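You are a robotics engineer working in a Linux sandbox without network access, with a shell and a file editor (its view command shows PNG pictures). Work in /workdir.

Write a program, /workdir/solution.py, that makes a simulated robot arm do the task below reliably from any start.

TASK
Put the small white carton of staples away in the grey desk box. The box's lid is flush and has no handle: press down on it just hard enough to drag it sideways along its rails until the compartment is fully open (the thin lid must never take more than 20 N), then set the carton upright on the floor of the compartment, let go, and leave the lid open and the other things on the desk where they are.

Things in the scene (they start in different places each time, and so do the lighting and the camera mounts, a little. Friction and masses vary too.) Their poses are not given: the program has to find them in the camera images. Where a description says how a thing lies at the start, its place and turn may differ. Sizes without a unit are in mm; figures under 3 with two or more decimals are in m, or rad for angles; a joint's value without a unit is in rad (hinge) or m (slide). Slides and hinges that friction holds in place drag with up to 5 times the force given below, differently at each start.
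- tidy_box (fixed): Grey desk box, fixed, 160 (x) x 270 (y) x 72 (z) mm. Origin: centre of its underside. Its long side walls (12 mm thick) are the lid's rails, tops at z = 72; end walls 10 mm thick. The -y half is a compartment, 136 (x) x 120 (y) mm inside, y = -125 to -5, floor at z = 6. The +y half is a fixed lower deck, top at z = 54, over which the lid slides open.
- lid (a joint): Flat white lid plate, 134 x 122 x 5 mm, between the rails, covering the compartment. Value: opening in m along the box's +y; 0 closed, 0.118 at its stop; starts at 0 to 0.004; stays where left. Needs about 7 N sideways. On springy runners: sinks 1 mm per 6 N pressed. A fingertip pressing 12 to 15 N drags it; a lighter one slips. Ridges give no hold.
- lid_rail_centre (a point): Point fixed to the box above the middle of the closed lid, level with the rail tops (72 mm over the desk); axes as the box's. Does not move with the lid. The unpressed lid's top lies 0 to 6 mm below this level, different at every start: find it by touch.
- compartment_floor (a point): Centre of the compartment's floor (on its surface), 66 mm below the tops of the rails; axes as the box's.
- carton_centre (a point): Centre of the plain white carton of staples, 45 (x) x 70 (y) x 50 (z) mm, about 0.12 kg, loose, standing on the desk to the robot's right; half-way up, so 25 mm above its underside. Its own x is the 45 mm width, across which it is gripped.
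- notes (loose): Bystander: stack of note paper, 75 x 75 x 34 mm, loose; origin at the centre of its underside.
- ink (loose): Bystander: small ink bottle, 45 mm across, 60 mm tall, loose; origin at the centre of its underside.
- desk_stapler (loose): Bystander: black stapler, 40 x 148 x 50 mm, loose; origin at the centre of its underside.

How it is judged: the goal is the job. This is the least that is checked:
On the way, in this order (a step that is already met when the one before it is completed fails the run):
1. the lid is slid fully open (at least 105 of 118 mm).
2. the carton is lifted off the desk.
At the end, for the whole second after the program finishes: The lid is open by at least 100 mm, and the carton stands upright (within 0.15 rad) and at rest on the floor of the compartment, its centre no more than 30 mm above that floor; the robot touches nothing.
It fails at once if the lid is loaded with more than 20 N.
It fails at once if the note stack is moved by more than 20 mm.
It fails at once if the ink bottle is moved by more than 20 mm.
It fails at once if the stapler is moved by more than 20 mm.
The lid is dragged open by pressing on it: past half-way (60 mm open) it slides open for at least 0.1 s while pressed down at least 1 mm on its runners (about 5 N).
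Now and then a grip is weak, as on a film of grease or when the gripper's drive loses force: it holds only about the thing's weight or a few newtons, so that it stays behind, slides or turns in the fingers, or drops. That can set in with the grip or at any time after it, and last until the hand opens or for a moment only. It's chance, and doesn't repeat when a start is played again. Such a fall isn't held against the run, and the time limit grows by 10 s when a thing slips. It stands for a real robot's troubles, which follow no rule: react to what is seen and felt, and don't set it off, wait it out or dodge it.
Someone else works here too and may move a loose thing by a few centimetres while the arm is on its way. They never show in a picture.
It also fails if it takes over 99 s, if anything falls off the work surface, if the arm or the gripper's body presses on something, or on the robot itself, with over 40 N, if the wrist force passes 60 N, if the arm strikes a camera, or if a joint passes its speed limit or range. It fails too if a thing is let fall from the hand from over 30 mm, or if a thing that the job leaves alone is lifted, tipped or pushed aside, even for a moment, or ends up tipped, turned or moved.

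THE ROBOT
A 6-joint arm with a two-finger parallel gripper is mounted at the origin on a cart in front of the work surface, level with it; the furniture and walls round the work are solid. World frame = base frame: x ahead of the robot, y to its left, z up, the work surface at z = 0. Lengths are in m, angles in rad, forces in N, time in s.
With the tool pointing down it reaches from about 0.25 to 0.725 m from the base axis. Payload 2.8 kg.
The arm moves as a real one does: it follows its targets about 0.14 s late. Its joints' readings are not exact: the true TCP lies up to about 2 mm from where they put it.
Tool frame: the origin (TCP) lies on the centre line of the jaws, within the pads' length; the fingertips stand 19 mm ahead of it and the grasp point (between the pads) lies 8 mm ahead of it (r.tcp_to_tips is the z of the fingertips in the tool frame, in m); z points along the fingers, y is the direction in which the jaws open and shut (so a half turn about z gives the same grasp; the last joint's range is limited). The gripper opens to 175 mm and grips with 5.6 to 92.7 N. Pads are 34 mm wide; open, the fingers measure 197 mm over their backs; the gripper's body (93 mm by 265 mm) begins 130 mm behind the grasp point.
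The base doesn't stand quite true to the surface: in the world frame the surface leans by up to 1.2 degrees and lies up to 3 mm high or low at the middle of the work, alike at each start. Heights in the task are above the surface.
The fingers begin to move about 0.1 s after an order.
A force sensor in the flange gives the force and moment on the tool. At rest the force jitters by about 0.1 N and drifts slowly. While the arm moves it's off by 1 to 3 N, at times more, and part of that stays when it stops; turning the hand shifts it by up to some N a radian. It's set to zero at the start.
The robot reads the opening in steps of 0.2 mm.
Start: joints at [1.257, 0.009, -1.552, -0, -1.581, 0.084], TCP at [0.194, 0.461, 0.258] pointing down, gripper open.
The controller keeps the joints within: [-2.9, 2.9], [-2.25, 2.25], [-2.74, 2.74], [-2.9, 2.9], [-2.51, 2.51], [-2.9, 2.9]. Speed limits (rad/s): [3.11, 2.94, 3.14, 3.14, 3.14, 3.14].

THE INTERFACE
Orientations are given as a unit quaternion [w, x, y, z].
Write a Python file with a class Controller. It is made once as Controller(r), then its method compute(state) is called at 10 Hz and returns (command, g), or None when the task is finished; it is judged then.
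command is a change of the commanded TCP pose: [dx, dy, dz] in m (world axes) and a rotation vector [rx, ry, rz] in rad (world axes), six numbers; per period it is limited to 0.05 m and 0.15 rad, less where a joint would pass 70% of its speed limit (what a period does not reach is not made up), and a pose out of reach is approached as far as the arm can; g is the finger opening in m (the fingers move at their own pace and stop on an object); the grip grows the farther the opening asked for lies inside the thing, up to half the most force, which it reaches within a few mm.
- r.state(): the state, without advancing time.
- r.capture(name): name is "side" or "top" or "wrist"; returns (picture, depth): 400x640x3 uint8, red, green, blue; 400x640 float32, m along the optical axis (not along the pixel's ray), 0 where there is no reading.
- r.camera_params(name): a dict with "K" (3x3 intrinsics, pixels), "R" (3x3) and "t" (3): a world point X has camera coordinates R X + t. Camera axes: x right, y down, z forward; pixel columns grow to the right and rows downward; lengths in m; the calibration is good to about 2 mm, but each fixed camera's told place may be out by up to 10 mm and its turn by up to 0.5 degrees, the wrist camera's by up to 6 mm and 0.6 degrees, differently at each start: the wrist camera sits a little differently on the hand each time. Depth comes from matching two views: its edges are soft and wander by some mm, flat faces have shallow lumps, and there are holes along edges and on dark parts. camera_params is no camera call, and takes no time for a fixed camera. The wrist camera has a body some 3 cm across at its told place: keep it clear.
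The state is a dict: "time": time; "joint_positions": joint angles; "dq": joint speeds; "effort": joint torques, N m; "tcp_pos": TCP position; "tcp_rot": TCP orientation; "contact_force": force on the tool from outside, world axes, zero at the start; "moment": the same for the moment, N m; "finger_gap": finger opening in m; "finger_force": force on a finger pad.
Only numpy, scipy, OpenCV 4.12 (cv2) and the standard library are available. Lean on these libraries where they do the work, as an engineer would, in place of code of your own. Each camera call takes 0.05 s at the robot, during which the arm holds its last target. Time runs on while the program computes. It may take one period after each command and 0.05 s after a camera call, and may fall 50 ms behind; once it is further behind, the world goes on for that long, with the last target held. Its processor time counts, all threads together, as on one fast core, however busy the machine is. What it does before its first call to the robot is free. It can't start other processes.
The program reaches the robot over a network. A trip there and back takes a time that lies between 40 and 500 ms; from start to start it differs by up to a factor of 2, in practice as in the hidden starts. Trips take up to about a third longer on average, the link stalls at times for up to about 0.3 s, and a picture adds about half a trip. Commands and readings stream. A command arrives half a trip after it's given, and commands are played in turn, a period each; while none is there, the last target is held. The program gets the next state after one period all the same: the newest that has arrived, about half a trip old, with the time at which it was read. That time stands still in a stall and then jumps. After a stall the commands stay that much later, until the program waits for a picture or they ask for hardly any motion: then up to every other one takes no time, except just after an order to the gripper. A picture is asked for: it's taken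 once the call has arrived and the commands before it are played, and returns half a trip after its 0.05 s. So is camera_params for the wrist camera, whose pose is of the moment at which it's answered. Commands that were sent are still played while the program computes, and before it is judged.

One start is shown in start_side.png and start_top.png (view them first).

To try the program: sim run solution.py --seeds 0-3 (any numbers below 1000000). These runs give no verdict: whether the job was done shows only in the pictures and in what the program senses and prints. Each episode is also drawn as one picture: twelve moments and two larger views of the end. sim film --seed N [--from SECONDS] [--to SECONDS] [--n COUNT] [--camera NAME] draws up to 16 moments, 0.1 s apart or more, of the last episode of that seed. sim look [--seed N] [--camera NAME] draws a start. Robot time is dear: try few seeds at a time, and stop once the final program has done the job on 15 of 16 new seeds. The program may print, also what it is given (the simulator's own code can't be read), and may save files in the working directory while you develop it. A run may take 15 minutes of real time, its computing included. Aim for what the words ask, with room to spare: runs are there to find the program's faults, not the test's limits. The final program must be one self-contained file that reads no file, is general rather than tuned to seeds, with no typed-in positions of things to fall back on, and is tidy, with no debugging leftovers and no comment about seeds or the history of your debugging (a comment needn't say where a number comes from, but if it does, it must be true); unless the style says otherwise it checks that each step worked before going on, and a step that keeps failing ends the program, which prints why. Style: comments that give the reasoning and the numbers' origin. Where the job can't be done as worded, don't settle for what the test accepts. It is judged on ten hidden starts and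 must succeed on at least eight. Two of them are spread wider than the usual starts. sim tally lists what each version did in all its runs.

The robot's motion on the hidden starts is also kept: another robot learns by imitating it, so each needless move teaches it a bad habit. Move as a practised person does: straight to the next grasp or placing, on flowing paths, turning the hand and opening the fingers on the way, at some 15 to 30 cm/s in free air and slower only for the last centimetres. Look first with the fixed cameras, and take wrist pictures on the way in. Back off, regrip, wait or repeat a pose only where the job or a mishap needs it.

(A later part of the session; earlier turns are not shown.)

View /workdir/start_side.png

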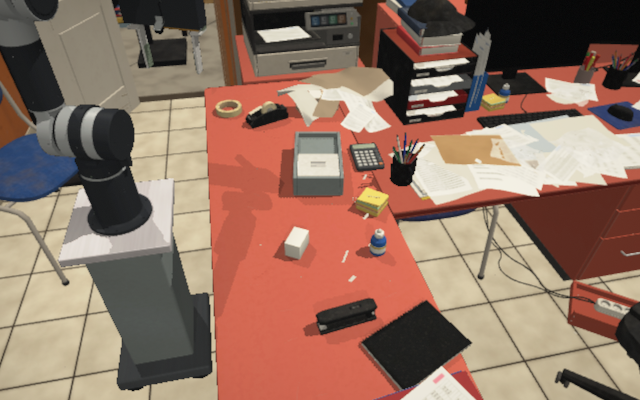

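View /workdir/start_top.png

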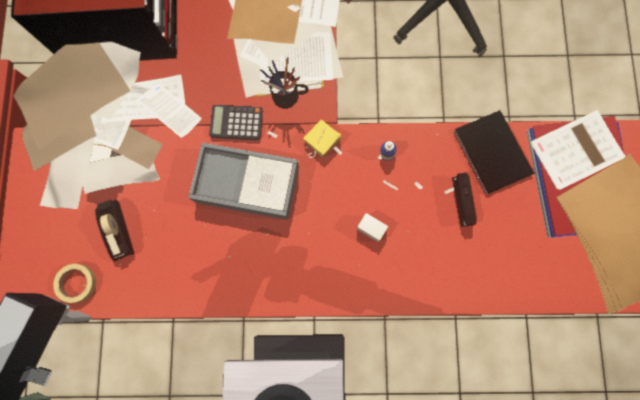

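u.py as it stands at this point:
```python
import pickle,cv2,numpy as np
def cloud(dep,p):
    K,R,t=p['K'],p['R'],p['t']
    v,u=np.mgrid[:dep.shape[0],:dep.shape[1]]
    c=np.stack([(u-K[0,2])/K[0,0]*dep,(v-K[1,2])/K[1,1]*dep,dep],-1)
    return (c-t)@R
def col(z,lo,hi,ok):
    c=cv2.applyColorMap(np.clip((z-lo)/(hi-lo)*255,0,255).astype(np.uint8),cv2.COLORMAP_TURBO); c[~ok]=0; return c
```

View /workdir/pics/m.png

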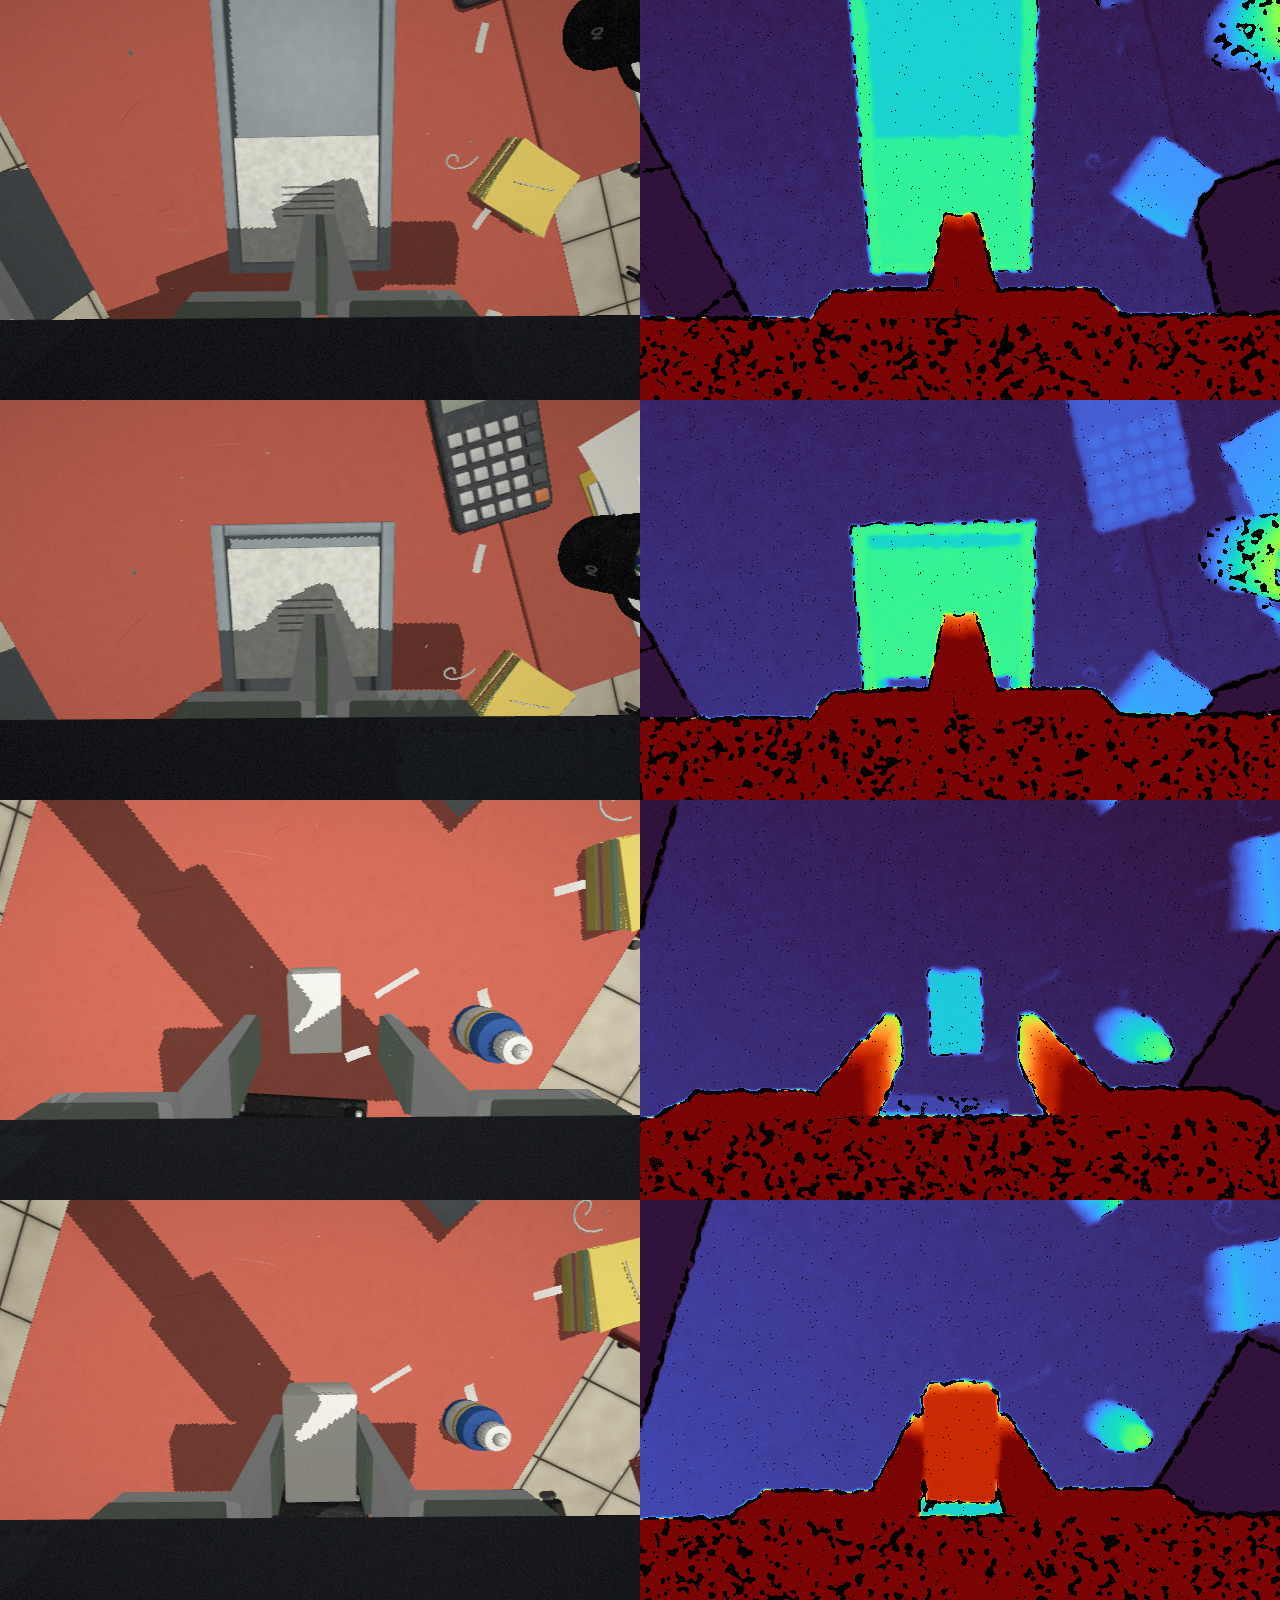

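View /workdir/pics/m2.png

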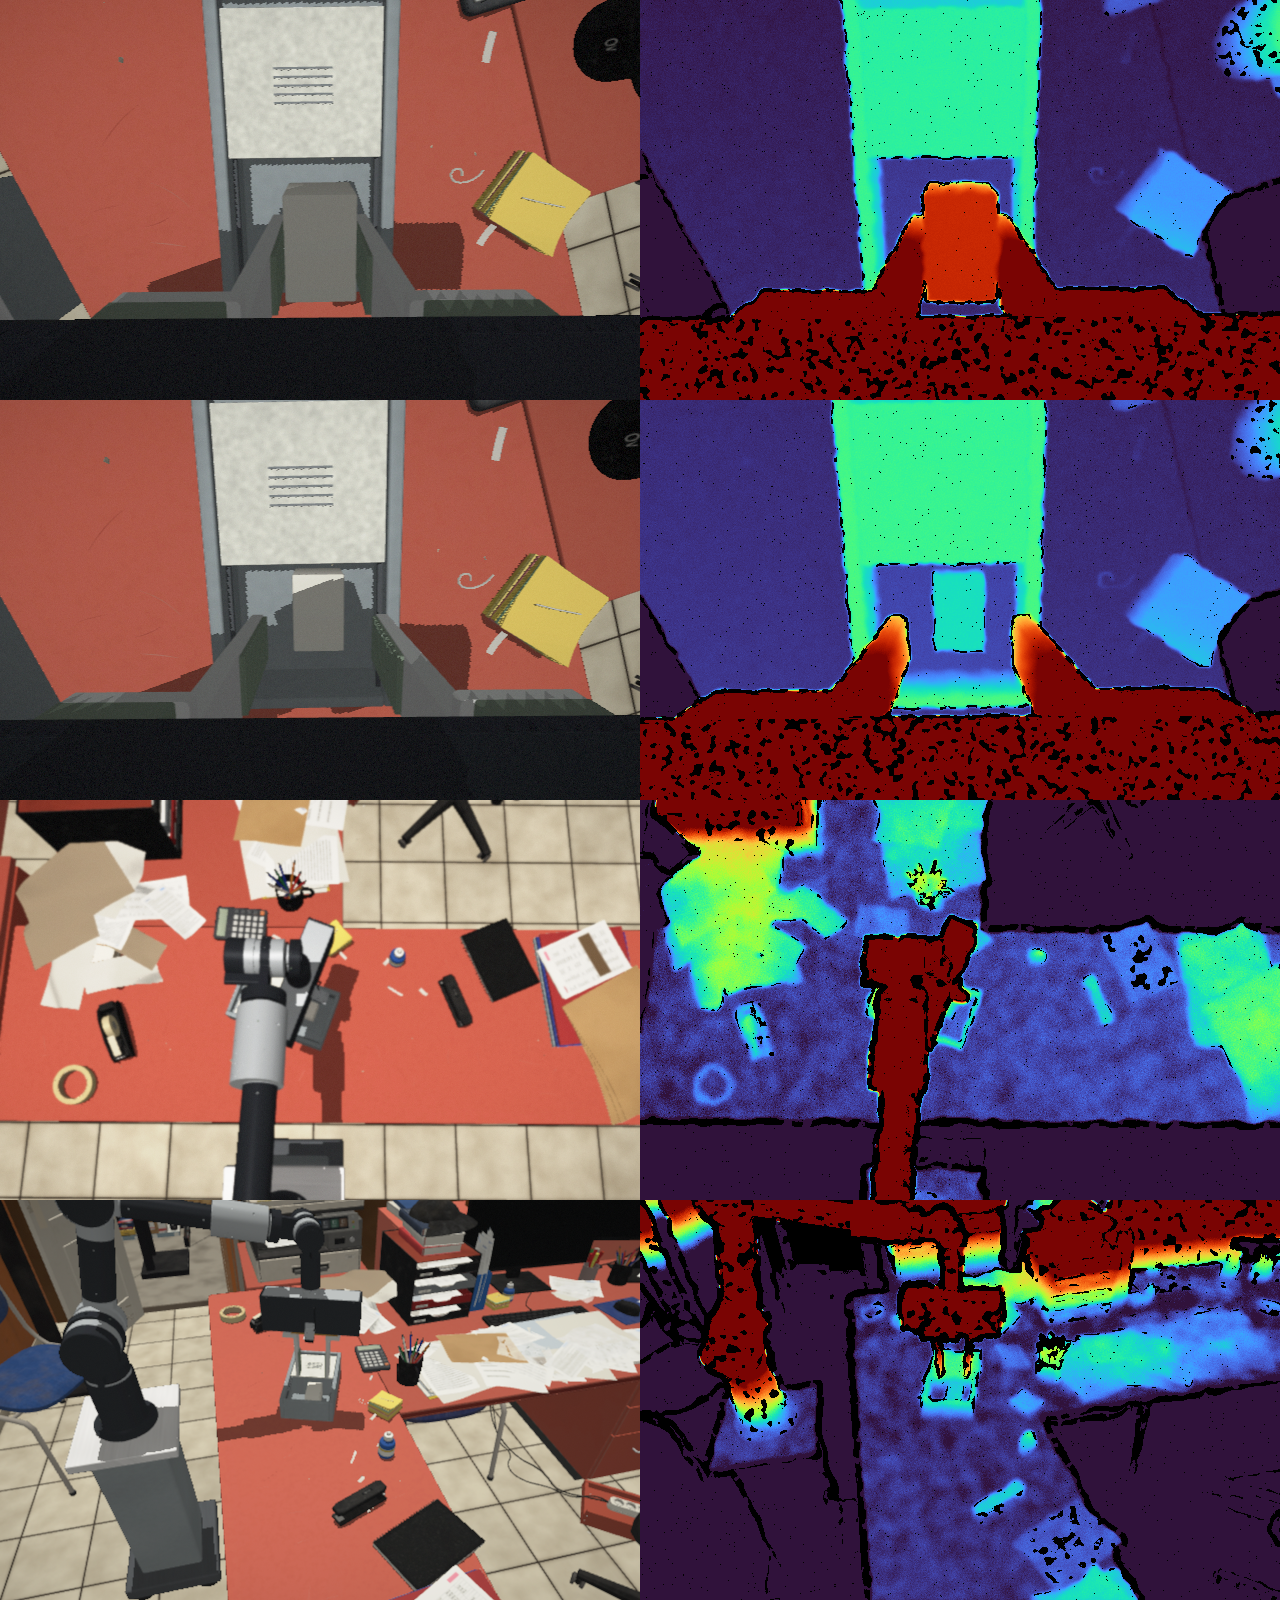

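```bash
cd /workdir; python3 - <<'E'
from u import *
np.set_printoptions(precision=2,suppress=True,linewidth=220)
log,pics=pickle.load(open('data/probe2.pkl','rb'))
for tag,st,p,g in log:
    if 8.3<st['time']<9.1 or 11.5<st['time']<12.8 or 14.9<st['time']<18.0: print(tag,'%.2f'%st['time'],p*1e3,(st['tcp_pos'])*1e3,st['contact_force'],st['moment'],st['effort'],st['dq']*100,'%.1f'%(st['finger_force']))
for n,im,d,p,a,b in pics: print(n,a['time'],b['time'],a['tcp_pos']*1e3,b['tcp_pos']*1e3,b['joint_positions'])
E
```

View /workdir/pics/film_15_0.png

```text
touch 8.31 [563.32 -64.04  84.58] [563.45 -63.66  86.79] [-0.68  0.19  0.54] [0.   0.03 0.  ] [ -7.24 -25.17  18.45  -1.44   1.58  -0.34] [ 0.04  0.28 -0.47 -0.03  0.72 -0.06] 0.0
touch 8.40 [563.32 -64.04  84.23] [563.45 -63.66  86.45] [-0.68  0.03  0.44] [ 0.01  0.03 -0.  ] [ -7.3  -25.23  18.47  -1.49   1.5   -0.32] [-0.06  0.28 -0.35 -0.05  0.57  0.03] 0.0
touch 8.48 [563.32 -64.04  83.99] [563.44 -63.65  86.2 ] [-0.48  0.09  0.5 ] [0.01 0.02 0.  ] [ -7.26 -25.2   18.45  -1.55   1.5   -0.38] [ 0.19  0.2  -0.36 -0.    0.54  0.03] 0.0
touch 8.60 [563.32 -64.04  83.66] [563.45 -63.66  85.89] [-0.48  0.11  0.36] [0.01 0.02 0.  ] [ -7.28 -25.04  18.43  -1.67   1.46  -0.33] [-0.06  0.3  -0.35  0.09  0.75 -0.05] 0.0
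touch 8.68 [563.32 -64.04  83.38] [563.46 -63.66  85.65] [-0.69  0.14  0.18] [-0.    0.02 -0.  ] [ -7.25 -25.02  18.31  -1.77   1.49  -0.38] [-0.    0.27 -0.29  0.01  0.5  -0.03] 0.0
touch 8.80 [563.32 -64.04  83.15] [563.47 -63.66  85.26] [-0.5   0.19  1.11] [-0.    0.05  0.  ] [ -7.27 -24.85  18.1   -1.81   1.55  -0.31] [ 0.02  0.28 -0.17 -0.1   0.52  0.05] 0.5
touch 8.88 [563.32 -64.04  83.05] [563.47 -63.67  85.07] [-1.02  0.38  2.  ] [ 0.01  0.13 -0.  ] [ -7.29 -24.27  17.72  -1.92   1.68  -0.3 ] [ 0.01  0.24 -0.13  0.01  0.45  0.06] 1.0
touch 8.99 [563.32 -64.04  82.95] [563.47 -63.66  84.87] [-1.45  0.28  3.6 ] [-0.01  0.25 -0.01] [ -7.28 -23.48  17.39  -1.93   1.84  -0.32] [-0.07  0.15 -0.19  0.02  0.35 -0.01] 1.5
drag 11.61 [563.83 -62.63  81.09] [563.51 -63.67  83.01] [-4.67  0.66 13.87] [ 0.02  1.08 -0.03] [ -7.3  -18.5   14.13  -2.11   3.04  -0.26] [ 0.08 -0.03 -0.04 -0.14  0.09 -0.03] 6.8
drag 11.67 [564.33 -61.22  81.1 ] [563.49 -63.68  83.  ] [-4.7   0.53 14.  ] [ 0.02  1.08 -0.03] [ -7.28 -18.43  14.19  -2.11   3.04  -0.28] [ 0.01  0.05 -0.1   0.11  0.09  0.03] 6.8
drag 11.81 [565.   -59.34  81.1 ] [563.5  -63.68  83.  ] [-4.55  0.73 13.91] [ 0.02  1.08 -0.03] [ -7.33 -18.45  14.16  -2.03   3.05  -0.27] [-0.02  0.05  0.06  0.06 -0.08  0.05] 6.8
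drag 11.88 [565.85 -56.98  81.11] [563.5  -63.68  82.98] [-4.58  0.66 14.01] [ 0.02  1.06 -0.03] [ -6.05 -18.17  14.49  -2.08   3.07  -0.23] [ 0.11 -0.01  0.03 -0.07 -0.08  0.09] 6.9
drag 12.00 [566.69 -54.63  81.12] [563.5  -63.68  82.87] [-4.13  0.71 14.65] [ 0.02  0.99 -0.03] [ -1.13 -17.58  16.15  -2.09   2.93   0.15] [-0.01  0.36  0.06 -0.01  0.19 -0.03] 7.2
drag 12.10 [567.53 -52.27  81.17] [563.51 -63.69  82.65] [-3.64  0.67 15.94] [ 0.02  0.85 -0.01] [  6.02 -16.74  18.69  -2.06   2.7    0.34] [ 0.01  0.45  0.1  -0.01  0.12  1.84] 7.9
drag 12.18 [568.37 -49.92  81.24] [563.53 -63.66  82.39] [-3.14 -0.57 17.47] [-0.41  0.73  0.03] [  9.74 -15.76  21.67  -1.55   2.56   0.32] [ 1.22  0.69  0.07 -1.52  0.14  2.48] 8.7
drag 12.29 [569.22 -47.57  81.35] [563.56 -63.56  82.08] [-7.4  -6.42 19.15] [-2.11  1.82  0.  ] [ 12.43 -15.11  24.42   0.91   2.39   0.31] [ 2.61  1.33  0.61 -3.47 -0.38  3.74] 9.5
drag 12.40 [570.06 -45.21  81.49] [563.88 -62.71  81.72] [-11.5   -9.11  20.83] [-2.76  2.82  0.05] [ 14.6  -15.86  26.31   1.95   2.17   0.36] [ 3.35  1.58  1.5  -0.03 -0.23  4.03] 10.5
drag 12.50 [570.9  -42.86  81.63] [564.66 -60.54  81.74] [-10.3   -8.94  20.89] [-2.73  2.79  0.06] [ 13.82 -15.77  25.8    1.94   2.3    0.33] [ 4.14  1.56  1.93  0.01 -0.44  4.18] 10.4
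drag 12.57 [571.74 -40.51  81.77] [565.26 -58.8   81.75] [-10.71  -8.83  20.7 ] [-2.73  2.81  0.07] [ 13.66 -15.94  25.89   1.87   2.34   0.35] [ 4.23  1.63  2.12  0.05 -0.33  4.25] 10.3
drag 12.70 [572.59 -38.15  81.9 ] [566.31 -55.85  81.8 ] [-10.78  -9.45  20.11] [-2.74  2.8   0.03] [ 13.58 -16.29  26.12   1.87   2.29   0.42] [ 4.25  1.65  2.01 -0.09 -0.6   4.17] 10.1
drag 15.00 [591.96  15.98  83.  ] [585.33  -2.    82.53] [-10.78  -9.59  13.93] [-2.74  2.7  -0.05] [ 13.4  -21.18  29.21   1.86   2.52   0.27] [ 3.79  2.27  2.89 -0.03 -0.68  3.85] 7.2
drag 15.10 [592.81  18.34  83.02] [586.16   0.34  82.53] [-10.62  -9.1   14.61] [-2.73  2.72 -0.05] [ 13.43 -21.3   29.27   1.84   2.55   0.23] [ 3.91  2.45  2.95  0.03 -0.53  3.95] 7.2
drag 15.20 [593.65  20.69  83.03] [586.99   2.67  82.53] [-10.6   -9.89  14.46] [-2.73  2.72 -0.04] [ 13.36 -21.45  29.3    1.81   2.6    0.26] [ 3.89  2.26  2.96 -0.05 -0.77  3.9 ] 7.1
drag 15.28 [594.49  23.05  83.04] [587.67   4.63  82.51] [-10.34  -9.51  14.02] [-2.73  2.73 -0.04] [ 13.34 -21.54  29.36   1.85   2.6    0.24] [ 3.83  2.47  2.96  0.02 -0.75  3.72] 7.1
drag 15.38 [595.33  25.4   83.04] [588.44   6.79  82.52] [-10.54  -9.91  13.91] [-2.73  2.75 -0.04] [ 13.35 -21.68  29.47   1.84   2.71   0.23] [ 3.84  2.4   3.01 -0.08 -0.74  3.9 ] 7.1
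drag 15.47 [596.18  27.75  83.04] [589.27   9.14  82.51] [-11.    -9.61  13.87] [-2.71  2.77 -0.04] [ 13.31 -21.81  29.52   1.82   2.72   0.29] [ 3.86  2.46  3.06  0.15 -0.53  3.86] 7.1
drag 15.60 [597.02  30.11  83.05] [590.29  12.05  82.49] [-10.44  -9.93  14.14] [-2.7   2.77 -0.04] [ 13.25 -21.93  29.65   1.8    2.71   0.32] [ 3.9   2.54  3.08 -0.05 -0.73  3.89] 7.1
drag 15.68 [597.86  32.46  83.05] [590.97  13.99  82.48] [-9.97 -9.14 13.84] [-2.69  2.78 -0.05] [ 13.24 -22.06  29.69   1.88   2.74   0.24] [ 4.    2.48  3.04 -0.08 -0.62  3.89] 7.0
drag 15.79 [598.7   34.81  83.04] [591.88  16.54  82.49] [-10.58  -8.99  13.46] [-2.67  2.82 -0.04] [ 13.2  -22.24  29.78   1.84   2.78   0.25] [ 3.88  2.52  3.13  0.06 -0.65  3.69] 7.0
drag 15.90 [599.55  37.17  83.04] [592.78  19.09  82.47] [-10.95  -9.07  13.78] [-2.66  2.85 -0.04] [ 13.15 -22.32  29.79   1.8    2.83   0.23] [ 3.79  2.56  3.22 -0.04 -0.69  3.81] 7.0
drag 15.99 [600.39  39.52  83.05] [593.55  21.22  82.47] [-11.38  -9.15  14.08] [-2.65  2.86 -0.04] [ 13.19 -22.49  29.87   1.86   2.86   0.28] [ 3.79  2.64  3.3  -0.06 -0.67  3.79] 7.0
drag 16.10 [601.23  41.88  83.05] [594.42  23.75  82.46] [-10.78  -9.12  13.97] [-2.64  2.87 -0.05] [ 13.13 -22.57  29.94   1.81   2.9    0.28] [ 3.82  2.52  3.06 -0.02 -0.69  3.92] 7.0
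drag 16.20 [602.07  44.23  83.05] [595.25  26.1   82.45] [-11.08  -9.64  13.59] [-2.65  2.89 -0.04] [ 13.1  -22.65  30.03   1.89   2.95   0.26] [ 3.77  2.59  3.14  0.12 -0.67  3.77] 7.0
drag 16.29 [602.92  46.58  83.05] [596.01  28.25  82.43] [-11.35  -9.47  13.92] [-2.63  2.92 -0.04] [ 13.05 -22.76  30.05   1.82   2.95   0.24] [ 3.68  2.65  3.42 -0.08 -0.8   3.74] 7.0
drag 16.40 [603.76  48.94  83.05] [596.92  30.78  82.42] [-11.9   -9.59  13.75] [-2.62  2.94 -0.04] [ 13.   -22.94  30.09   1.84   2.98   0.27] [ 3.86  2.7   3.32 -0.04 -0.77  3.68] 7.0
drag 16.51 [604.6   51.29  83.05] [597.82  33.33  82.42] [-10.98  -8.79  13.7 ] [-2.6   2.94 -0.05] [ 12.93 -23.08  30.15   1.79   3.05   0.26] [ 3.63  2.67  3.37  0.05 -0.78  3.71] 7.0
drag 16.57 [605.44  53.64  83.05] [598.29  34.67  82.4 ] [-11.27  -8.84  13.78] [-2.61  2.97 -0.05] [ 12.94 -23.12  30.23   1.82   3.09   0.25] [ 3.59  2.78  3.37  0.09 -0.72  3.67] 7.0
hold 16.70 [605.44  53.64  83.05] [599.35  37.69  82.39] [-11.95  -8.79  13.74] [-2.59  2.99 -0.05] [ 12.81 -23.41  30.29   1.82   3.07   0.28] [ 3.31  2.36  3.03  0.08 -0.63  3.27] 7.0
hold 16.80 [605.44  53.64  83.05] [600.1   39.8   82.39] [-11.33  -9.11  13.59] [-2.61  3.01 -0.04] [ 13.11 -23.07  30.44   1.82   3.17   0.28] [ 3.43  2.63  3.44 -0.08 -1.    3.52] 7.0
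hold 16.89 [605.44  53.64  83.05] [600.85  41.9   82.39] [-10.99  -9.57  13.94] [-2.59  3.02 -0.04] [ 12.92 -23.44  30.43   1.82   3.23   0.29] [ 3.65  2.77  3.56  0.01 -0.84  3.62] 7.0
hold 16.98 [605.44  53.64  83.05] [601.59  44.04  82.34] [-11.39  -9.17  14.09] [-2.58  3.05 -0.04] [ 12.84 -23.67  30.45   1.82   3.26   0.24] [ 3.65  2.86  3.67 -0.01 -0.95  3.62] 7.0
hold 17.10 [605.44  53.64  83.05] [602.72  46.51  82.4 ] [ -8.37 -11.22  13.87] [-3.37  2.25 -0.09] [ 12.32 -25.93  28.4    1.84   3.04   0.2 ] [ 2.06  2.01  2.83 -0.05 -0.16  2.15] 6.8
up 17.20 [605.44  53.64  83.65] [603.26  47.28  82.46] [ -8.97 -11.57  13.13] [-3.27  2.29 -0.09] [ 13.52 -25.05  28.94   1.8    2.99   0.25] [ 0.38  0.45  0.49 -0.06  0.1   0.63] 6.6
up 17.28 [605.44  53.64  87.1 ] [603.31  47.36  82.47] [ -9.27 -11.14  13.11] [-3.22  2.34 -0.09] [ 13.96 -24.25  29.37   1.84   2.96   0.3 ] [ 0.03  0.03  0.06  0.14 -0.01  0.12] 6.6
up 17.38 [605.44  53.64  94.47] [603.32  47.36  82.47] [ -9.24 -11.41  12.94] [-3.21  2.35 -0.07] [ 13.92 -24.25  29.53   1.82   2.9    0.27] [-0.06  0.   -0.1   0.08 -0.01  0.17] 6.6
up 17.51 [605.44  53.64 105.27] [603.31  47.34  82.46] [ -9.33 -11.59  12.99] [-3.21  2.34 -0.07] [ 13.9  -24.3   29.46   1.81   2.95   0.22] [-0.01  0.11  0.07 -0.03  0.14 -0.1 ] 6.6
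up 17.60 [605.44  53.64 118.05] [603.33  47.35  82.48] [ -9.37 -11.57  12.84] [-3.21  2.35 -0.08] [ 13.88 -25.3   30.18   1.8    2.79   0.23] [-0.01  0.12  0.03 -0.    0.01  0.01] 6.6
up 17.70 [605.44  53.64 130.83] [603.31  47.35  82.69] [ -9.12 -11.08  11.11] [-3.16  2.25 -0.08] [ 13.88 -32.23  31.21   1.82   2.2    0.19] [-0.03  0.07  1.34 -0.07 -1.85  0.08] 5.8
up 17.77 [605.44  53.64 141.63] [603.6   47.66  83.49] [-6.02 -4.8   5.84] [-1.46  1.41 -0.06] [ 11.33 -44.89  32.35   1.82   0.67   0.22] [ 0.71  0.01  3.52  0.29 -2.66 -0.  ] 3.3
up 17.88 [605.44  53.64 149.  ] [604.58  49.37  86.51] [-0.    0.47 -2.57] [ 0.01 -0.04  0.01] [  8.41 -62.9   34.68   0.32  -2.18   0.36] [  1.67  -3.09   8.28   2.33 -12.91  -0.12] 0.0
top 0.2667 0.2667 [193.56 460.66 256.9 ] [193.56 460.66 256.9 ] [ 1.26  0.01 -1.55  0.   -1.58  0.08]
wrist 3.5417 3.8083 [563.16 -63.64 170.95] [563.36 -63.59 170.78] [-0.04  0.22 -1.5   0.   -1.42 -1.27]
wrist 18.6667 18.9333 [605.46  53.89 153.14] [605.45  53.91 153.33] [ 0.16  0.34 -1.39  0.   -1.41 -1.07]
wrist 22.15 22.475 [ 569.79 -356.88  110.9 ] [ 569.94 -356.96  110.64] [-0.5   0.55 -1.2   0.   -1.39 -2.53]
wrist 25.9 26.1583 [ 566.11 -355.82  149.78] [ 566.04 -355.78  150.18] [-0.5   0.52 -1.16  0.   -1.46 -2.53]
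wrist 28.4167 28.7917 [568.15 -51.13 151.45] [568.48 -50.22 151.05] [-0.02  0.24 -1.52  0.   -1.38 -1.24]
wrist 35.175 35.45 [568.36 -49.57 130.7 ] [568.3  -49.56 130.99] [-0.01  0.25 -1.55  0.   -1.35 -1.24]
top 35.85 35.85 [568.51 -49.57 131.44] [568.51 -49.57 131.44] [-0.01  0.25 -1.55  0.   -1.35 -1.24]
side 36.275 36.275 [568.53 -49.57 131.46] [568.53 -49.57 131.46] [-0.01  0.25 -1.55  0.   -1.35 -1.24]
```

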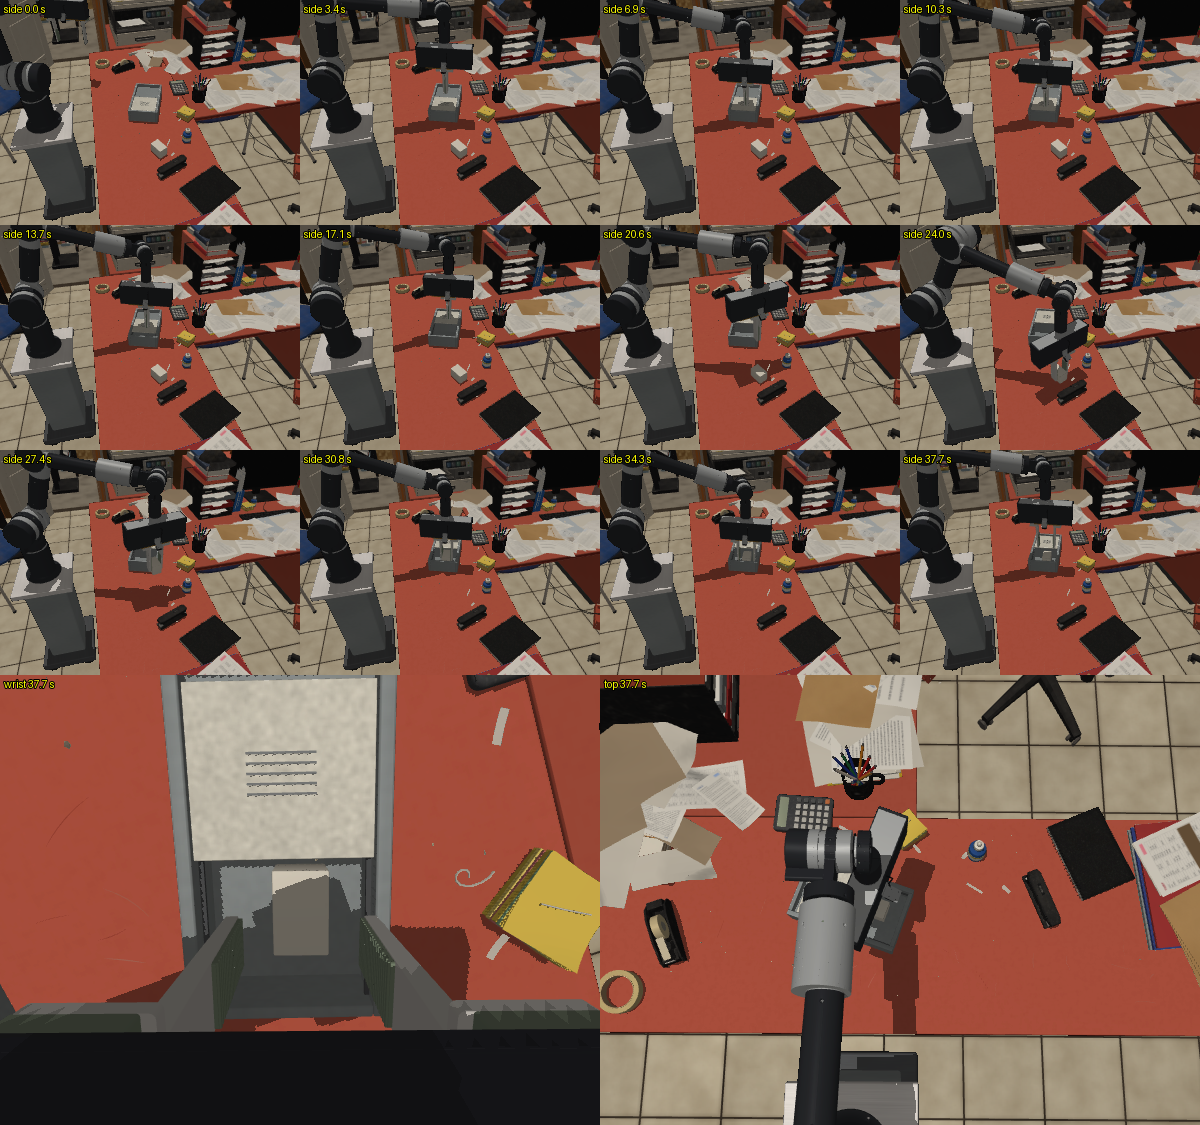

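```bash
cd /workdir; cat > ident.py <<'E'
from u import *
from scipy.spatial.transform import Rotation as Ro
import itertools
np.set_printoptions(precision=4,suppress=True,linewidth=220)
log,pics=pickle.load(open('data/probe2.pkl','rb'))
Q=np.array([l[1]['joint_positions'] for l in log]);P=np.array([l[1]['tcp_pos'] for l in log]);R=Ro.from_quat([l[1]['tcp_rot'] for l in log],scalar_first=True)
for s4,s6 in itertools.product([1,-1],[1,-1]):
    ax=np.array([[0,0,1],[0,1,0],[0,-1,0],[0,0,s4],[0,-1,0],[0,0,s6]])
    F=[];c=Ro.identity(len(Q))
    for i in range(6): c=c*Ro.from_rotvec(Q[:,i:i+1]*ax[i]);F.append(c)
    e=(c.inv()*R);print(s4,s6,e.mean().as_rotvec(),(e*e.mean().inv()).magnitude().std())
    M=[f.as_matrix() for f in F]
    cols=[np.tile([0,0,1.],(len(Q),1)),M[0][:,:,0],M[0][:,:,1],M[1][:,:,0],M[1][:,:,2],M[2][:,:,0],M[2][:,:,2],M[3][:,:,1],M[5][:,:,2]]
    A=np.stack([c.ravel() for c in cols],1);x=np.linalg.lstsq(A,P.ravel(),rcond=None)[0];print(x,(A@x-P.ravel()).std())
E
python3 ident.py
```

```text
1 1 [ 0.     -0.      3.1416] 1.1348886045351313e-16
[ 0.289  -0.      0.0087  0.      0.3514  0.      0.4953 -0.0504  0.3879] 2.6774504969207866e-16
1 -1 [0.     0.     0.5663] 0.9732152607917172
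[ 0.289  -0.      0.0087 -0.      0.3514  0.      0.4953 -0.0504  0.3879] 2.860881912955149e-16
-1 1 [-0.0001 -0.0007  3.1416] 0.0025582778825030735
[-0.0598  0.0002 -0.0101  0.0004  0.3503  0.0011  0.4952 -0.0317  0.0368] 0.0006561437112892403
-1 -1 [ 0.     -0.0001  0.5661] 0.9729484376678255
[-0.0598  0.0002 -0.0101  0.0004  0.3503  0.0011  0.4952 -0.0317  0.0368] 0.0006561437112892417
```

```bash
cd /workdir; cat > kin.py <<'E'
import numpy as np
from scipy.spatial.transform import Rotation as Ro
AX=np.array([[0,0,1],[0,1,0],[0,-1,0],[0,0,1],[0,-1,0],[0,0,1.]])
LK=np.array([[0,.0087,.289],[0,0,.3514],[0,0,.4953],[0,-.0504,0],[0,0,0],[0,0,.3879]])
def fk(q):
    R=np.eye(3);p=np.zeros(3);a=[];o=[]
    for M,ax,l in zip(Ro.from_rotvec(AX*q[:,None]).as_matrix(),AX,LK):
        a.append(R@ax);o.append(p);R=R@M;p=p+R@l
    a=np.array(a);return p,R@np.diag([-1,-1,1]),np.vstack([np.cross(a,p-np.array(o)).T,a.T])
def ik(p,R,q):
    q=q.copy()
    for i in range(8):
        a,b,J=fk(q);e=np.r_[p-a,Ro.from_matrix(R@b.T).as_rotvec()];q+=np.linalg.solve(J,e)
        if abs(e).max()<1e-6:break
    return q
E
python3 - <<'E'
from u import *
from kin import *
np.set_printoptions(precision=2,suppress=True,linewidth=220)
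log,pics=pickle.load(open('data/probe2.pkl','rb'))
R=Ro.from_euler('xz',[np.pi,1.227073709649111]).as_matrix()
L=[l for l in log if 3.8<l[1]['time']<18.2]
t=np.array([l[1]['time'] for l in L]);q=np.array([l[1]['joint_positions'] for l in L]);qc=np.array([ik(l[2],R,l[1]['joint_positions']) for l in L])
tc=3.9+.1*np.arange(len(L))
D=.57
qd=np.stack([np.interp(t-D-.1,tc,qc[:,j]) for j in range(6)],1)
for i,l in enumerate(L):
    if i%5==0 or 11.8<t[i]<12.7 or t[i]>17:
        J=fk(q[i])[2]; F=l[1]['contact_force']; te=J.T@np.r_[F,np.cross([0,0,-.019],F)]
        print(l[0],'%.2f'%t[i],(qd[i]-q[i])*1e3,l[1]['effort'],l[1]['effort']+te)
print(J)
E
```

```text
down 3.90 [-0.08  2.47 -7.54 -1.01  9.65  0.36] [ -6.99 -23.9   31.12   0.58   1.58  -0.31] [ -6.97 -23.56  30.45   0.65   1.17  -0.31]
down 4.40 [ 0.15  0.32 -3.76 -1.12 -0.8   0.36] [ -7.05 -19.82  14.65   0.57   1.67  -0.26] [ -6.92 -20.25  14.63   0.65   1.24  -0.26]
down 4.89 [  0.16 -13.95  23.72  -1.14 -36.69   0.48] [ -7.08 -27.44  20.98   0.63   1.52  -0.32] [ -6.9  -27.09  20.53   0.79   1.35  -0.32]
touch 5.41 [ 0.17  0.69 -1.11 -1.13  0.86  0.5 ] [ -7.11 -26.29  18.57   0.77   1.53  -0.29] [ -7.07 -26.26  18.24   0.82   1.19  -0.29]
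touch 5.90 [ 0.15  0.44 -0.39 -1.47  0.07  0.51] [ -7.17 -24.57  18.45   0.41   1.5   -0.31] [ -7.29 -24.64  18.29   0.34   1.26  -0.31]
touch 6.39 [ 0.13  0.29 -0.48 -1.47  0.31  0.51] [ -7.16 -24.67  18.38   0.05   1.51  -0.34] [ -7.14 -24.65  18.24   0.08   1.37  -0.34]
touch 6.90 [ 0.17  0.18 -0.34 -1.47  0.14  0.5 ] [ -7.19 -24.83  18.4   -0.37   1.52  -0.34] [ -7.05 -24.91  18.11  -0.26   1.13  -0.34]
touch 7.40 [ 0.17  0.17 -0.33 -1.47  0.12  0.51] [ -7.19 -24.85  18.35  -0.72   1.52  -0.36] [ -7.11 -24.87  18.18  -0.65   1.32  -0.36]
touch 7.89 [ 0.15  0.13 -0.28 -1.47  0.07  0.49] [ -7.22 -24.98  18.4   -1.13   1.49  -0.35] [ -6.94 -25.06  18.47  -0.95   1.5   -0.35]
touch 8.40 [ 0.16 -0.01 -0.1  -1.45 -0.26  0.5 ] [ -7.3  -25.23  18.47  -1.49   1.5   -0.32] [ -7.32 -25.33  18.3   -1.5    1.23  -0.32]
touch 8.88 [ 0.17  0.11 -0.27 -1.46 -0.03  0.62] [ -7.29 -24.27  17.72  -1.92   1.68  -0.3 ] [ -7.14 -25.17  18.08  -1.87   1.26  -0.3 ]
touch 9.40 [ 0.16  0.75 -0.94 -1.43  1.22  0.61] [ -7.31 -21.69  16.13  -2.1    2.31  -0.25] [ -7.25 -25.33  18.26  -2.31   1.34  -0.25]
touch 9.90 [ 0.15  1.04 -1.25 -1.43  1.76  0.61] [ -7.28 -20.87  15.64  -2.07   2.47  -0.29] [ -7.24 -25.3   18.15  -2.34   1.2   -0.29]
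touch 10.38 [ 0.15  1.23 -1.43 -1.43  2.12  0.61] [ -7.3  -20.06  15.13  -2.12   2.72  -0.3 ] [ -7.34 -25.41  18.23  -2.51   1.26  -0.3 ]
hold 10.90 [ 0.15  1.44 -1.6  -1.42  2.52  0.6 ] [ -7.28 -19.2   14.57  -2.12   2.89  -0.25] [ -7.1  -25.62  18.46  -2.44   1.32  -0.25]
hold 11.38 [ 0.15  1.65 -1.85 -1.42  2.95  0.6 ] [ -7.27 -18.49  14.16  -2.05   3.    -0.27] [ -7.31 -25.17  17.99  -2.52   1.13  -0.27]
drag 11.81 [ 0.15  1.78 -1.96 -1.41  3.19  0.61] [ -7.33 -18.45  14.16  -2.03   3.05  -0.27] [ -7.21 -25.28  18.13  -2.41   1.19  -0.27]
drag 11.88 [ 0.16  1.76 -1.97 -1.41  3.18  0.62] [ -6.05 -18.17  14.49  -2.08   3.07  -0.23] [ -5.97 -25.06  18.48  -2.49   1.2   -0.23]
drag 12.00 [ 0.16  1.55 -2.01 -1.42  3.1   0.59] [ -1.13 -17.58  16.15  -2.09   2.93   0.15] [ -0.99 -24.93  20.7   -2.51   1.24   0.15]
drag 12.10 [ 0.41  1.22 -1.93 -1.4   2.89 -0.28] [  6.02 -16.74  18.69  -2.06   2.7    0.34] [  6.17 -24.93  24.12  -2.55   1.21   0.34]
drag 12.18 [ 0.9   0.99 -1.59 -0.97  2.59 -1.3 ] [  9.74 -15.76  21.67  -1.55   2.56   0.32] [  9.22 -24.93  28.12  -2.59   1.29   0.32]
drag 12.29 [ 0.82  0.67 -1.01  1.95  2.58 -2.71] [ 12.43 -15.11  24.42   0.91   2.39   0.31] [  8.35 -24.33  29.37  -2.48  -0.53   0.31]
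drag 12.40 [ 0.73  0.14 -0.63  4.35  2.55 -3.78] [ 14.6  -15.86  26.31   1.95   2.17   0.36] [  8.74 -25.11  29.77  -2.56  -2.4    0.36]
drag 12.50 [ 0.47 -0.07 -0.91  4.34  2.75 -4.25] [ 13.82 -15.77  25.8    1.94   2.3    0.33] [  8.14 -25.33  29.95  -2.5   -1.8    0.33]
drag 12.57 [ 0.53 -0.08 -0.94  4.33  2.86 -4.2 ] [ 13.66 -15.94  25.89   1.87   2.34   0.35] [  8.04 -25.3   29.7   -2.49  -1.94   0.35]
drag 12.89 [ 0.55 -0.22 -1.08  4.33  3.15 -4.27] [ 13.6  -16.73  26.39   1.9    2.32   0.31] [  7.54 -25.32  29.43  -2.68  -2.07   0.3 ]
drag 13.41 [ 0.63 -0.72 -0.97  4.32  3.   -4.25] [ 13.61 -18.28  27.41   1.9    2.25   0.28] [  7.78 -25.68  29.54  -2.41  -2.03   0.28]
drag 13.90 [ 0.72 -1.18 -0.89  4.3   2.94 -4.21] [ 13.6  -19.44  28.13   1.9    2.23   0.3 ] [  7.91 -26.16  29.47  -2.21  -2.27   0.3 ]
drag 14.40 [ 0.75 -1.49 -0.89  4.29  3.1  -4.15] [ 13.54 -20.32  28.67   1.87   2.33   0.31] [  7.43 -26.55  29.83  -2.48  -1.9    0.31]
drag 14.90 [ 0.83 -1.81 -0.97  4.26  3.32 -4.07] [ 13.44 -21.06  29.15   1.8    2.45   0.3 ] [  7.65 -26.81  29.57  -2.26  -2.13   0.3 ]
drag 15.38 [ 0.88 -2.06 -1.08  4.27  3.61 -4.07] [ 13.35 -21.68  29.47   1.84   2.71   0.23] [  7.6  -27.29  29.69  -2.15  -1.94   0.23]
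drag 15.90 [ 0.92 -2.33 -1.21  4.23  3.99 -3.98] [ 13.15 -22.32  29.79   1.8    2.83   0.23] [  7.99 -27.81  29.7   -1.76  -2.02   0.23]
drag 16.40 [ 0.99 -2.53 -1.36  4.24  4.39 -3.88] [ 13.   -22.94  30.09   1.84   2.98   0.27] [  7.64 -28.2   29.37  -1.77  -2.34   0.27]
hold 16.89 [ 1.63 -2.25 -0.95  4.23  4.7  -3.22] [ 12.92 -23.44  30.43   1.82   3.23   0.29] [  7.63 -29.05  30.24  -1.77  -1.78   0.29]
hold 17.10 [ 2.05 -2.14 -0.83  4.32  4.4  -2.82] [ 12.32 -25.93  28.4    1.84   3.04   0.2 ] [  5.95 -32.04  29.45  -2.54  -1.04   0.2 ]
up 17.20 [ 4.55 -0.42  1.24  4.33  3.61 -0.38] [ 13.52 -25.05  28.94   1.8    2.99   0.25] [  6.96 -30.59  29.29  -2.62  -1.36   0.25]
up 17.28 [6.99 1.47 3.63 4.3  3.08 1.85] [ 13.96 -24.25  29.37   1.84   2.96   0.3 ] [  7.68 -29.72  29.59  -2.4   -1.48   0.3 ]
up 17.38 [6.99 1.46 3.63 4.3  3.06 1.75] [ 13.92 -24.25  29.53   1.82   2.9    0.27] [  7.47 -29.61  29.65  -2.52  -1.55   0.27]
up 17.51 [7.   1.47 3.65 4.32 3.05 1.71] [ 13.9  -24.3   29.46   1.81   2.95   0.22] [  7.35 -29.67  29.55  -2.59  -1.54   0.22]
up 17.60 [7.01 1.48 3.63 4.31 3.04 1.72] [ 13.88 -25.3   30.18   1.8    2.79   0.23] [  7.34 -30.57  30.17  -2.59  -1.72   0.23]
up 17.70 [7.   1.45 3.14 4.3  3.75 1.71] [ 13.88 -32.23  31.21   1.82   2.2    0.19] [  7.63 -36.54  30.57  -2.31  -2.17   0.19]
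up 17.77 [6.72 1.37 1.4  4.05 5.25 1.7 ] [ 11.33 -44.89  32.35   1.82   0.67   0.22] [  8.72 -46.92  31.44   0.13  -2.06   0.22]
up 17.88 [ 5.49  1.53 -3.43  1.9   8.82  1.74] [  8.41 -62.9   34.68   0.32  -2.18   0.36] [  8.7  -61.36  33.51   0.63  -2.15   0.36]
up 18.00 [  3.11   6.01 -12.57   0.47  22.52   1.17] [  7.28 -56.9   33.08   0.46  -1.71   0.32] [  7.9  -55.96  31.98   0.96  -2.1    0.32]
up 18.10 [  1.61  10.11 -19.37  -0.04  30.23   0.89] [  7.08 -50.76  31.35   0.55  -1.69   0.25] [  7.05 -50.29  30.54   0.59  -2.18   0.25]
[[-0.05 -0.17  0.5  -0.07  0.38  0.  ]
 [ 0.61 -0.03  0.08  0.37  0.06  0.  ]
 [ 0.   -0.61  0.48 -0.05 -0.   -0.  ]
 [ 0.   -0.15  0.15  0.96  0.15 -0.  ]
 [ 0.    0.99 -0.99  0.15 -0.99 -0.  ]
 [ 1.    0.    0.   -0.23 -0.   -1.  ]]
```

```bash
cd /workdir; python3 - <<'E'
from u import *
from kin import *
np.set_printoptions(precision=2,suppress=True,linewidth=220)
log,pics=pickle.load(open('data/probe2.pkl','rb'))
R=Ro.from_euler('xz',[np.pi,1.227073709649111]).as_matrix()
L=[l for l in log if 3.8<l[1]['time']<18.2]
t=np.array([l[1]['time'] for l in L]);q=np.array([l[1]['joint_positions'] for l in L]);qc=np.array([ik(l[2],R,l[1]['joint_positions']) for l in L])
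tc=3.9+.1*np.arange(len(L))
qd=np.mean([np.stack([np.interp(t-D,tc,qc[:,j]) for j in range(6)],1) for D in (.45,.5,.55)],0)
for i,l in enumerate(L):
    if t[i]>5.5 and (i%6==0 or 8.6<t[i]<9.4 or 11.8<t[i]<12.8 or 17<t[i]<17.6):
        J=fk(q[i])[2]; F=l[1]['contact_force']; te=J.T@np.r_[F,np.cross([0,0,-.019],F)]
        print(l[0],'%.2f'%t[i],'q-qc',(q[i]-qd[i])[:5]*1e3,'text',te[:5],'eff',(l[1]['effort'])[:5],'dx',J[:3]@(q[i]-qd[i])*1e3,F)
E
```

```text
touch 5.70 q-qc [-0.17 -0.69  0.81  1.48 -0.84] text [-0.01  0.13 -0.47  0.03 -0.4 ] eff [ -7.09 -25.2   18.57   0.59   1.49] dx [0.23 0.44 0.71] [-0.97  0.09  0.14]
touch 6.28 q-qc [-0.17 -0.49  0.75  1.47 -0.93] text [ 0.13  0.1  -0.25  0.11 -0.19] eff [ -7.16 -24.95  18.49   0.17   1.52] dx [0.13 0.45 0.56] [-0.44  0.29 -0.  ]
touch 6.90 q-qc [-0.17 -0.52  0.77  1.47 -0.9 ] text [ 0.14 -0.08 -0.29  0.11 -0.39] eff [ -7.19 -24.83  18.4   -0.37   1.52] dx [0.15 0.44 0.59] [-0.95  0.36  0.52]
touch 7.50 q-qc [-0.16 -0.56  0.8   1.47 -0.92] text [ 0.04 -0.03 -0.07  0.03 -0.1 ] eff [ -7.18 -24.89  18.42  -0.8    1.52] dx [0.18 0.45 0.63] [-0.25  0.11  0.16]
touch 8.11 q-qc [-0.16 -0.57  0.78  1.46 -0.92] text [ 0.26 -0.07  0.06  0.17  0.01] eff [ -7.25 -24.89  18.4   -1.24   1.48] dx [0.17 0.44 0.62] [0.03 0.46 0.11]
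touch 8.68 q-qc [-0.17 -0.55  0.76  1.47 -0.93] text [ 0.03  0.05 -0.31  0.05 -0.28] eff [ -7.25 -25.02  18.31  -1.77   1.49] dx [0.15 0.44 0.6 ] [-0.69  0.14  0.18]
touch 8.80 q-qc [-0.16 -0.59  0.8   1.47 -0.98] text [ 0.08 -0.51  0.24  0.02 -0.21] eff [ -7.27 -24.85  18.1   -1.81   1.55] dx [0.17 0.44 0.64] [-0.5   0.19  1.11]
touch 8.88 q-qc [-0.17 -0.66  0.92  1.46 -1.17] text [ 0.15 -0.9   0.36  0.05 -0.42] eff [ -7.29 -24.27  17.72  -1.92   1.68] dx [0.17 0.44 0.74] [-1.02  0.38  2.  ]
touch 8.99 q-qc [-0.15 -0.79  0.99  1.46 -1.34] text [ 0.06 -1.71  0.88 -0.06 -0.59] eff [ -7.28 -23.48  17.39  -1.93   1.84] dx [0.17 0.45 0.84] [-1.45  0.28  3.6 ]
touch 9.10 q-qc [-0.16 -0.86  1.05  1.44 -1.44] text [ 0.09 -2.23  1.08 -0.07 -0.84] eff [ -7.3  -22.89  16.94  -2.     2.01] dx [0.18 0.43 0.91] [-2.05  0.4   4.77]
touch 9.20 q-qc [-0.15 -0.89  1.1   1.42 -1.5 ] text [-0.   -2.95  1.63 -0.19 -0.9 ] eff [ -7.3  -22.36  16.53  -2.1    2.1 ] dx [0.19 0.43 0.95] [-2.2   0.24  6.1 ]
touch 9.28 q-qc [-0.16 -0.92  1.15  1.45 -1.61] text [ 0.16 -3.5   2.   -0.12 -0.99] eff [ -7.27 -22.08  16.35  -2.1    2.17] dx [0.18 0.44 0.99] [-2.41  0.56  7.16]
touch 9.90 q-qc [-0.15 -1.19  1.43  1.43 -2.09] text [ 0.04 -4.42  2.51 -0.27 -1.26] eff [ -7.28 -20.87  15.64  -2.07   2.47] dx [0.2  0.43 1.28] [-3.09  0.42  9.06]
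touch 10.51 q-qc [-0.15 -1.45  1.65  1.42 -2.55] text [ 0.11 -5.63  3.36 -0.31 -1.43] eff [ -7.33 -19.84  14.95  -2.04   2.68] dx [0.19 0.43 1.53] [-3.51  0.59 11.36]
hold 11.07 q-qc [-0.15 -1.68  1.88  1.42 -3.  ] text [ 0.16 -6.42  3.73 -0.32 -1.74] eff [ -7.31 -18.9   14.4   -2.13   2.96] dx [0.19 0.43 1.77] [-4.26  0.76 13.06]
drag 11.67 q-qc [-0.15 -1.79  1.97  1.41 -3.21] text [-0.   -6.86  3.92 -0.46 -1.92] eff [ -7.28 -18.43  14.19  -2.11   3.04] dx [0.18 0.43 1.87] [-4.7   0.53 14.  ]
drag 11.81 q-qc [-0.15 -1.79  1.97  1.41 -3.21] text [ 0.12 -6.84  3.96 -0.37 -1.86] eff [ -7.33 -18.45  14.16  -2.03   3.05] dx [0.19 0.43 1.87] [-4.55  0.73 13.91]
drag 11.88 q-qc [-0.25 -1.8   1.94  1.41 -3.18] text [ 0.08 -6.89  4.   -0.41 -1.87] eff [ -6.05 -18.17  14.49  -2.08   3.07] dx [0.17 0.37 1.86] [-4.58  0.66 14.01]
drag 12.00 q-qc [-1.14 -1.91  1.57  1.42 -3.03] text [ 0.14 -7.35  4.55 -0.42 -1.69] eff [ -1.13 -17.58  16.15  -2.09   2.93] dx [-0.   -0.12  1.75] [-4.13  0.71 14.65]
drag 12.10 q-qc [-2.83 -2.11  0.84  1.4  -2.69] text [ 0.15 -8.19  5.42 -0.49 -1.49] eff [  6.02 -16.74  18.69  -2.06   2.7 ] dx [-0.33 -1.07  1.52] [-3.64  0.67 15.94]
drag 12.18 q-qc [-4.56 -2.34 -0.06  0.97 -2.3 ] text [-0.52 -9.18  6.45 -1.05 -1.27] eff [  9.74 -15.76  21.67  -1.55   2.56] dx [-0.73 -2.19  1.25] [-3.14 -0.57 17.47]
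drag 12.29 q-qc [-6.   -2.62 -1.36 -1.95 -2.16] text [-4.09 -9.21  4.95 -3.4  -2.92] eff [ 12.43 -15.11  24.42   0.91   2.39] dx [-1.41 -4.06  0.94] [-7.4  -6.42 19.15]
drag 12.40 q-qc [-7.27 -2.65 -2.41 -4.35 -2.01] text [-5.86 -9.25  3.46 -4.51 -4.57] eff [ 14.6  -15.86  26.31   1.95   2.17] dx [-1.99 -5.65  0.58] [-11.5   -9.11  20.83]
drag 12.50 q-qc [-7.59 -2.69 -2.47 -4.34 -2.12] text [-5.67 -9.56  4.15 -4.43 -4.1 ] eff [ 13.82 -15.77  25.8    1.94   2.3 ] dx [-2.05 -5.84  0.58] [-10.3   -8.94  20.89]
drag 12.57 q-qc [-7.63 -2.69 -2.52 -4.33 -2.17] text [-5.62 -9.36  3.81 -4.37 -4.28] eff [ 13.66 -15.94  25.89   1.87   2.34] dx [-2.08 -5.86  0.56] [-10.71  -8.83  20.7 ]
drag 12.70 q-qc [-7.6  -2.68 -2.59 -4.32 -2.16] text [-5.96 -9.02  3.48 -4.56 -4.32] eff [ 13.58 -16.29  26.12   1.87   2.29] dx [-2.08 -5.86  0.52] [-10.78  -9.45  20.11]
drag 12.89 q-qc [-7.6  -2.56 -2.74 -4.33 -2.11] text [-6.06 -8.59  3.04 -4.58 -4.39] eff [ 13.6  -16.73  26.39   1.9    2.32] dx [-2.12 -5.89  0.38] [-10.88  -9.7   19.38]
drag 13.51 q-qc [-7.59 -2.28 -3.22 -4.31 -1.92] text [-5.63 -7.21  1.91 -4.14 -4.35] eff [ 13.63 -18.52  27.53   1.91   2.24] dx [-2.21 -5.96  0.01] [-10.53  -9.14  16.79]
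drag 14.08 q-qc [-7.54 -2.15 -3.55 -4.29 -1.99] text [-5.68 -6.68  1.41 -4.11 -4.37] eff [ 13.57 -19.79  28.26   1.89   2.29] dx [-2.3  -6.02 -0.21] [-10.37  -9.41  15.76]
drag 14.69 q-qc [-7.51 -2.07 -3.81 -4.27 -2.21] text [-5.56 -5.78  0.59 -3.92 -4.43] eff [ 13.47 -20.79  28.95   1.85   2.41] dx [-2.39 -6.09 -0.38] [-10.3   -9.39  14.14]
drag 15.28 q-qc [-7.46 -2.02 -4.04 -4.27 -2.51] text [-5.54 -5.72  0.42 -3.87 -4.54] eff [ 13.34 -21.54  29.36   1.85   2.6 ] dx [-2.49 -6.18 -0.5 ] [-10.34  -9.51  14.02]
drag 15.90 q-qc [-7.36 -2.   -4.24 -4.23 -2.87] text [-5.17 -5.48 -0.09 -3.56 -4.85] eff [ 13.15 -22.32  29.79   1.8    2.83] dx [-2.58 -6.23 -0.59] [-10.95  -9.07  13.78]
drag 16.51 q-qc [-7.27 -2.02 -4.42 -4.22 -3.25] text [-4.89 -5.47 -0.2  -3.34 -4.92] eff [ 12.93 -23.08  30.15   1.79   3.05] dx [-2.67 -6.3  -0.66] [-10.98  -8.79  13.7 ]
hold 17.10 q-qc [-7.61 -2.22 -4.75 -4.32 -3.19] text [-6.37 -6.12  1.05 -4.38 -4.08] eff [ 12.32 -25.93  28.4    1.84   3.04] dx [-2.61 -6.66 -0.68] [ -8.37 -11.22  13.87]
up 17.20 q-qc [-7.09 -1.58 -3.8  -4.33 -3.05] text [-6.56 -5.53  0.35 -4.43 -4.34] eff [ 13.52 -25.05  28.94   1.8    2.99] dx [-2.21 -6.29 -0.62] [ -8.97 -11.57  13.13]
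up 17.28 q-qc [-6.99 -1.47 -3.63 -4.3  -3.08] text [-6.28 -5.47  0.22 -4.24 -4.44] eff [ 13.96 -24.25  29.37   1.84   2.96] dx [-2.16 -6.21 -0.61] [ -9.27 -11.14  13.11]
up 17.38 q-qc [-6.99 -1.46 -3.63 -4.3  -3.06] text [-6.45 -5.36  0.13 -4.34 -4.44] eff [ 13.92 -24.25  29.53   1.82   2.9 ] dx [-2.15 -6.21 -0.61] [ -9.24 -11.41  12.94]
up 17.51 q-qc [-7.   -1.47 -3.65 -4.32 -3.05] text [-6.55 -5.37  0.09 -4.4  -4.49] eff [ 13.9  -24.3   29.46   1.81   2.95] dx [-2.16 -6.23 -0.61] [ -9.33 -11.59  12.99]
up 17.70 q-qc [-7.   -0.57 -4.28 -4.3  -1.73] text [-6.25 -4.3  -0.64 -4.13 -4.37] eff [ 13.88 -32.23  31.21   1.82   2.2 ] dx [-2.16 -6.22 -1.46] [ -9.12 -11.08  11.11]
```

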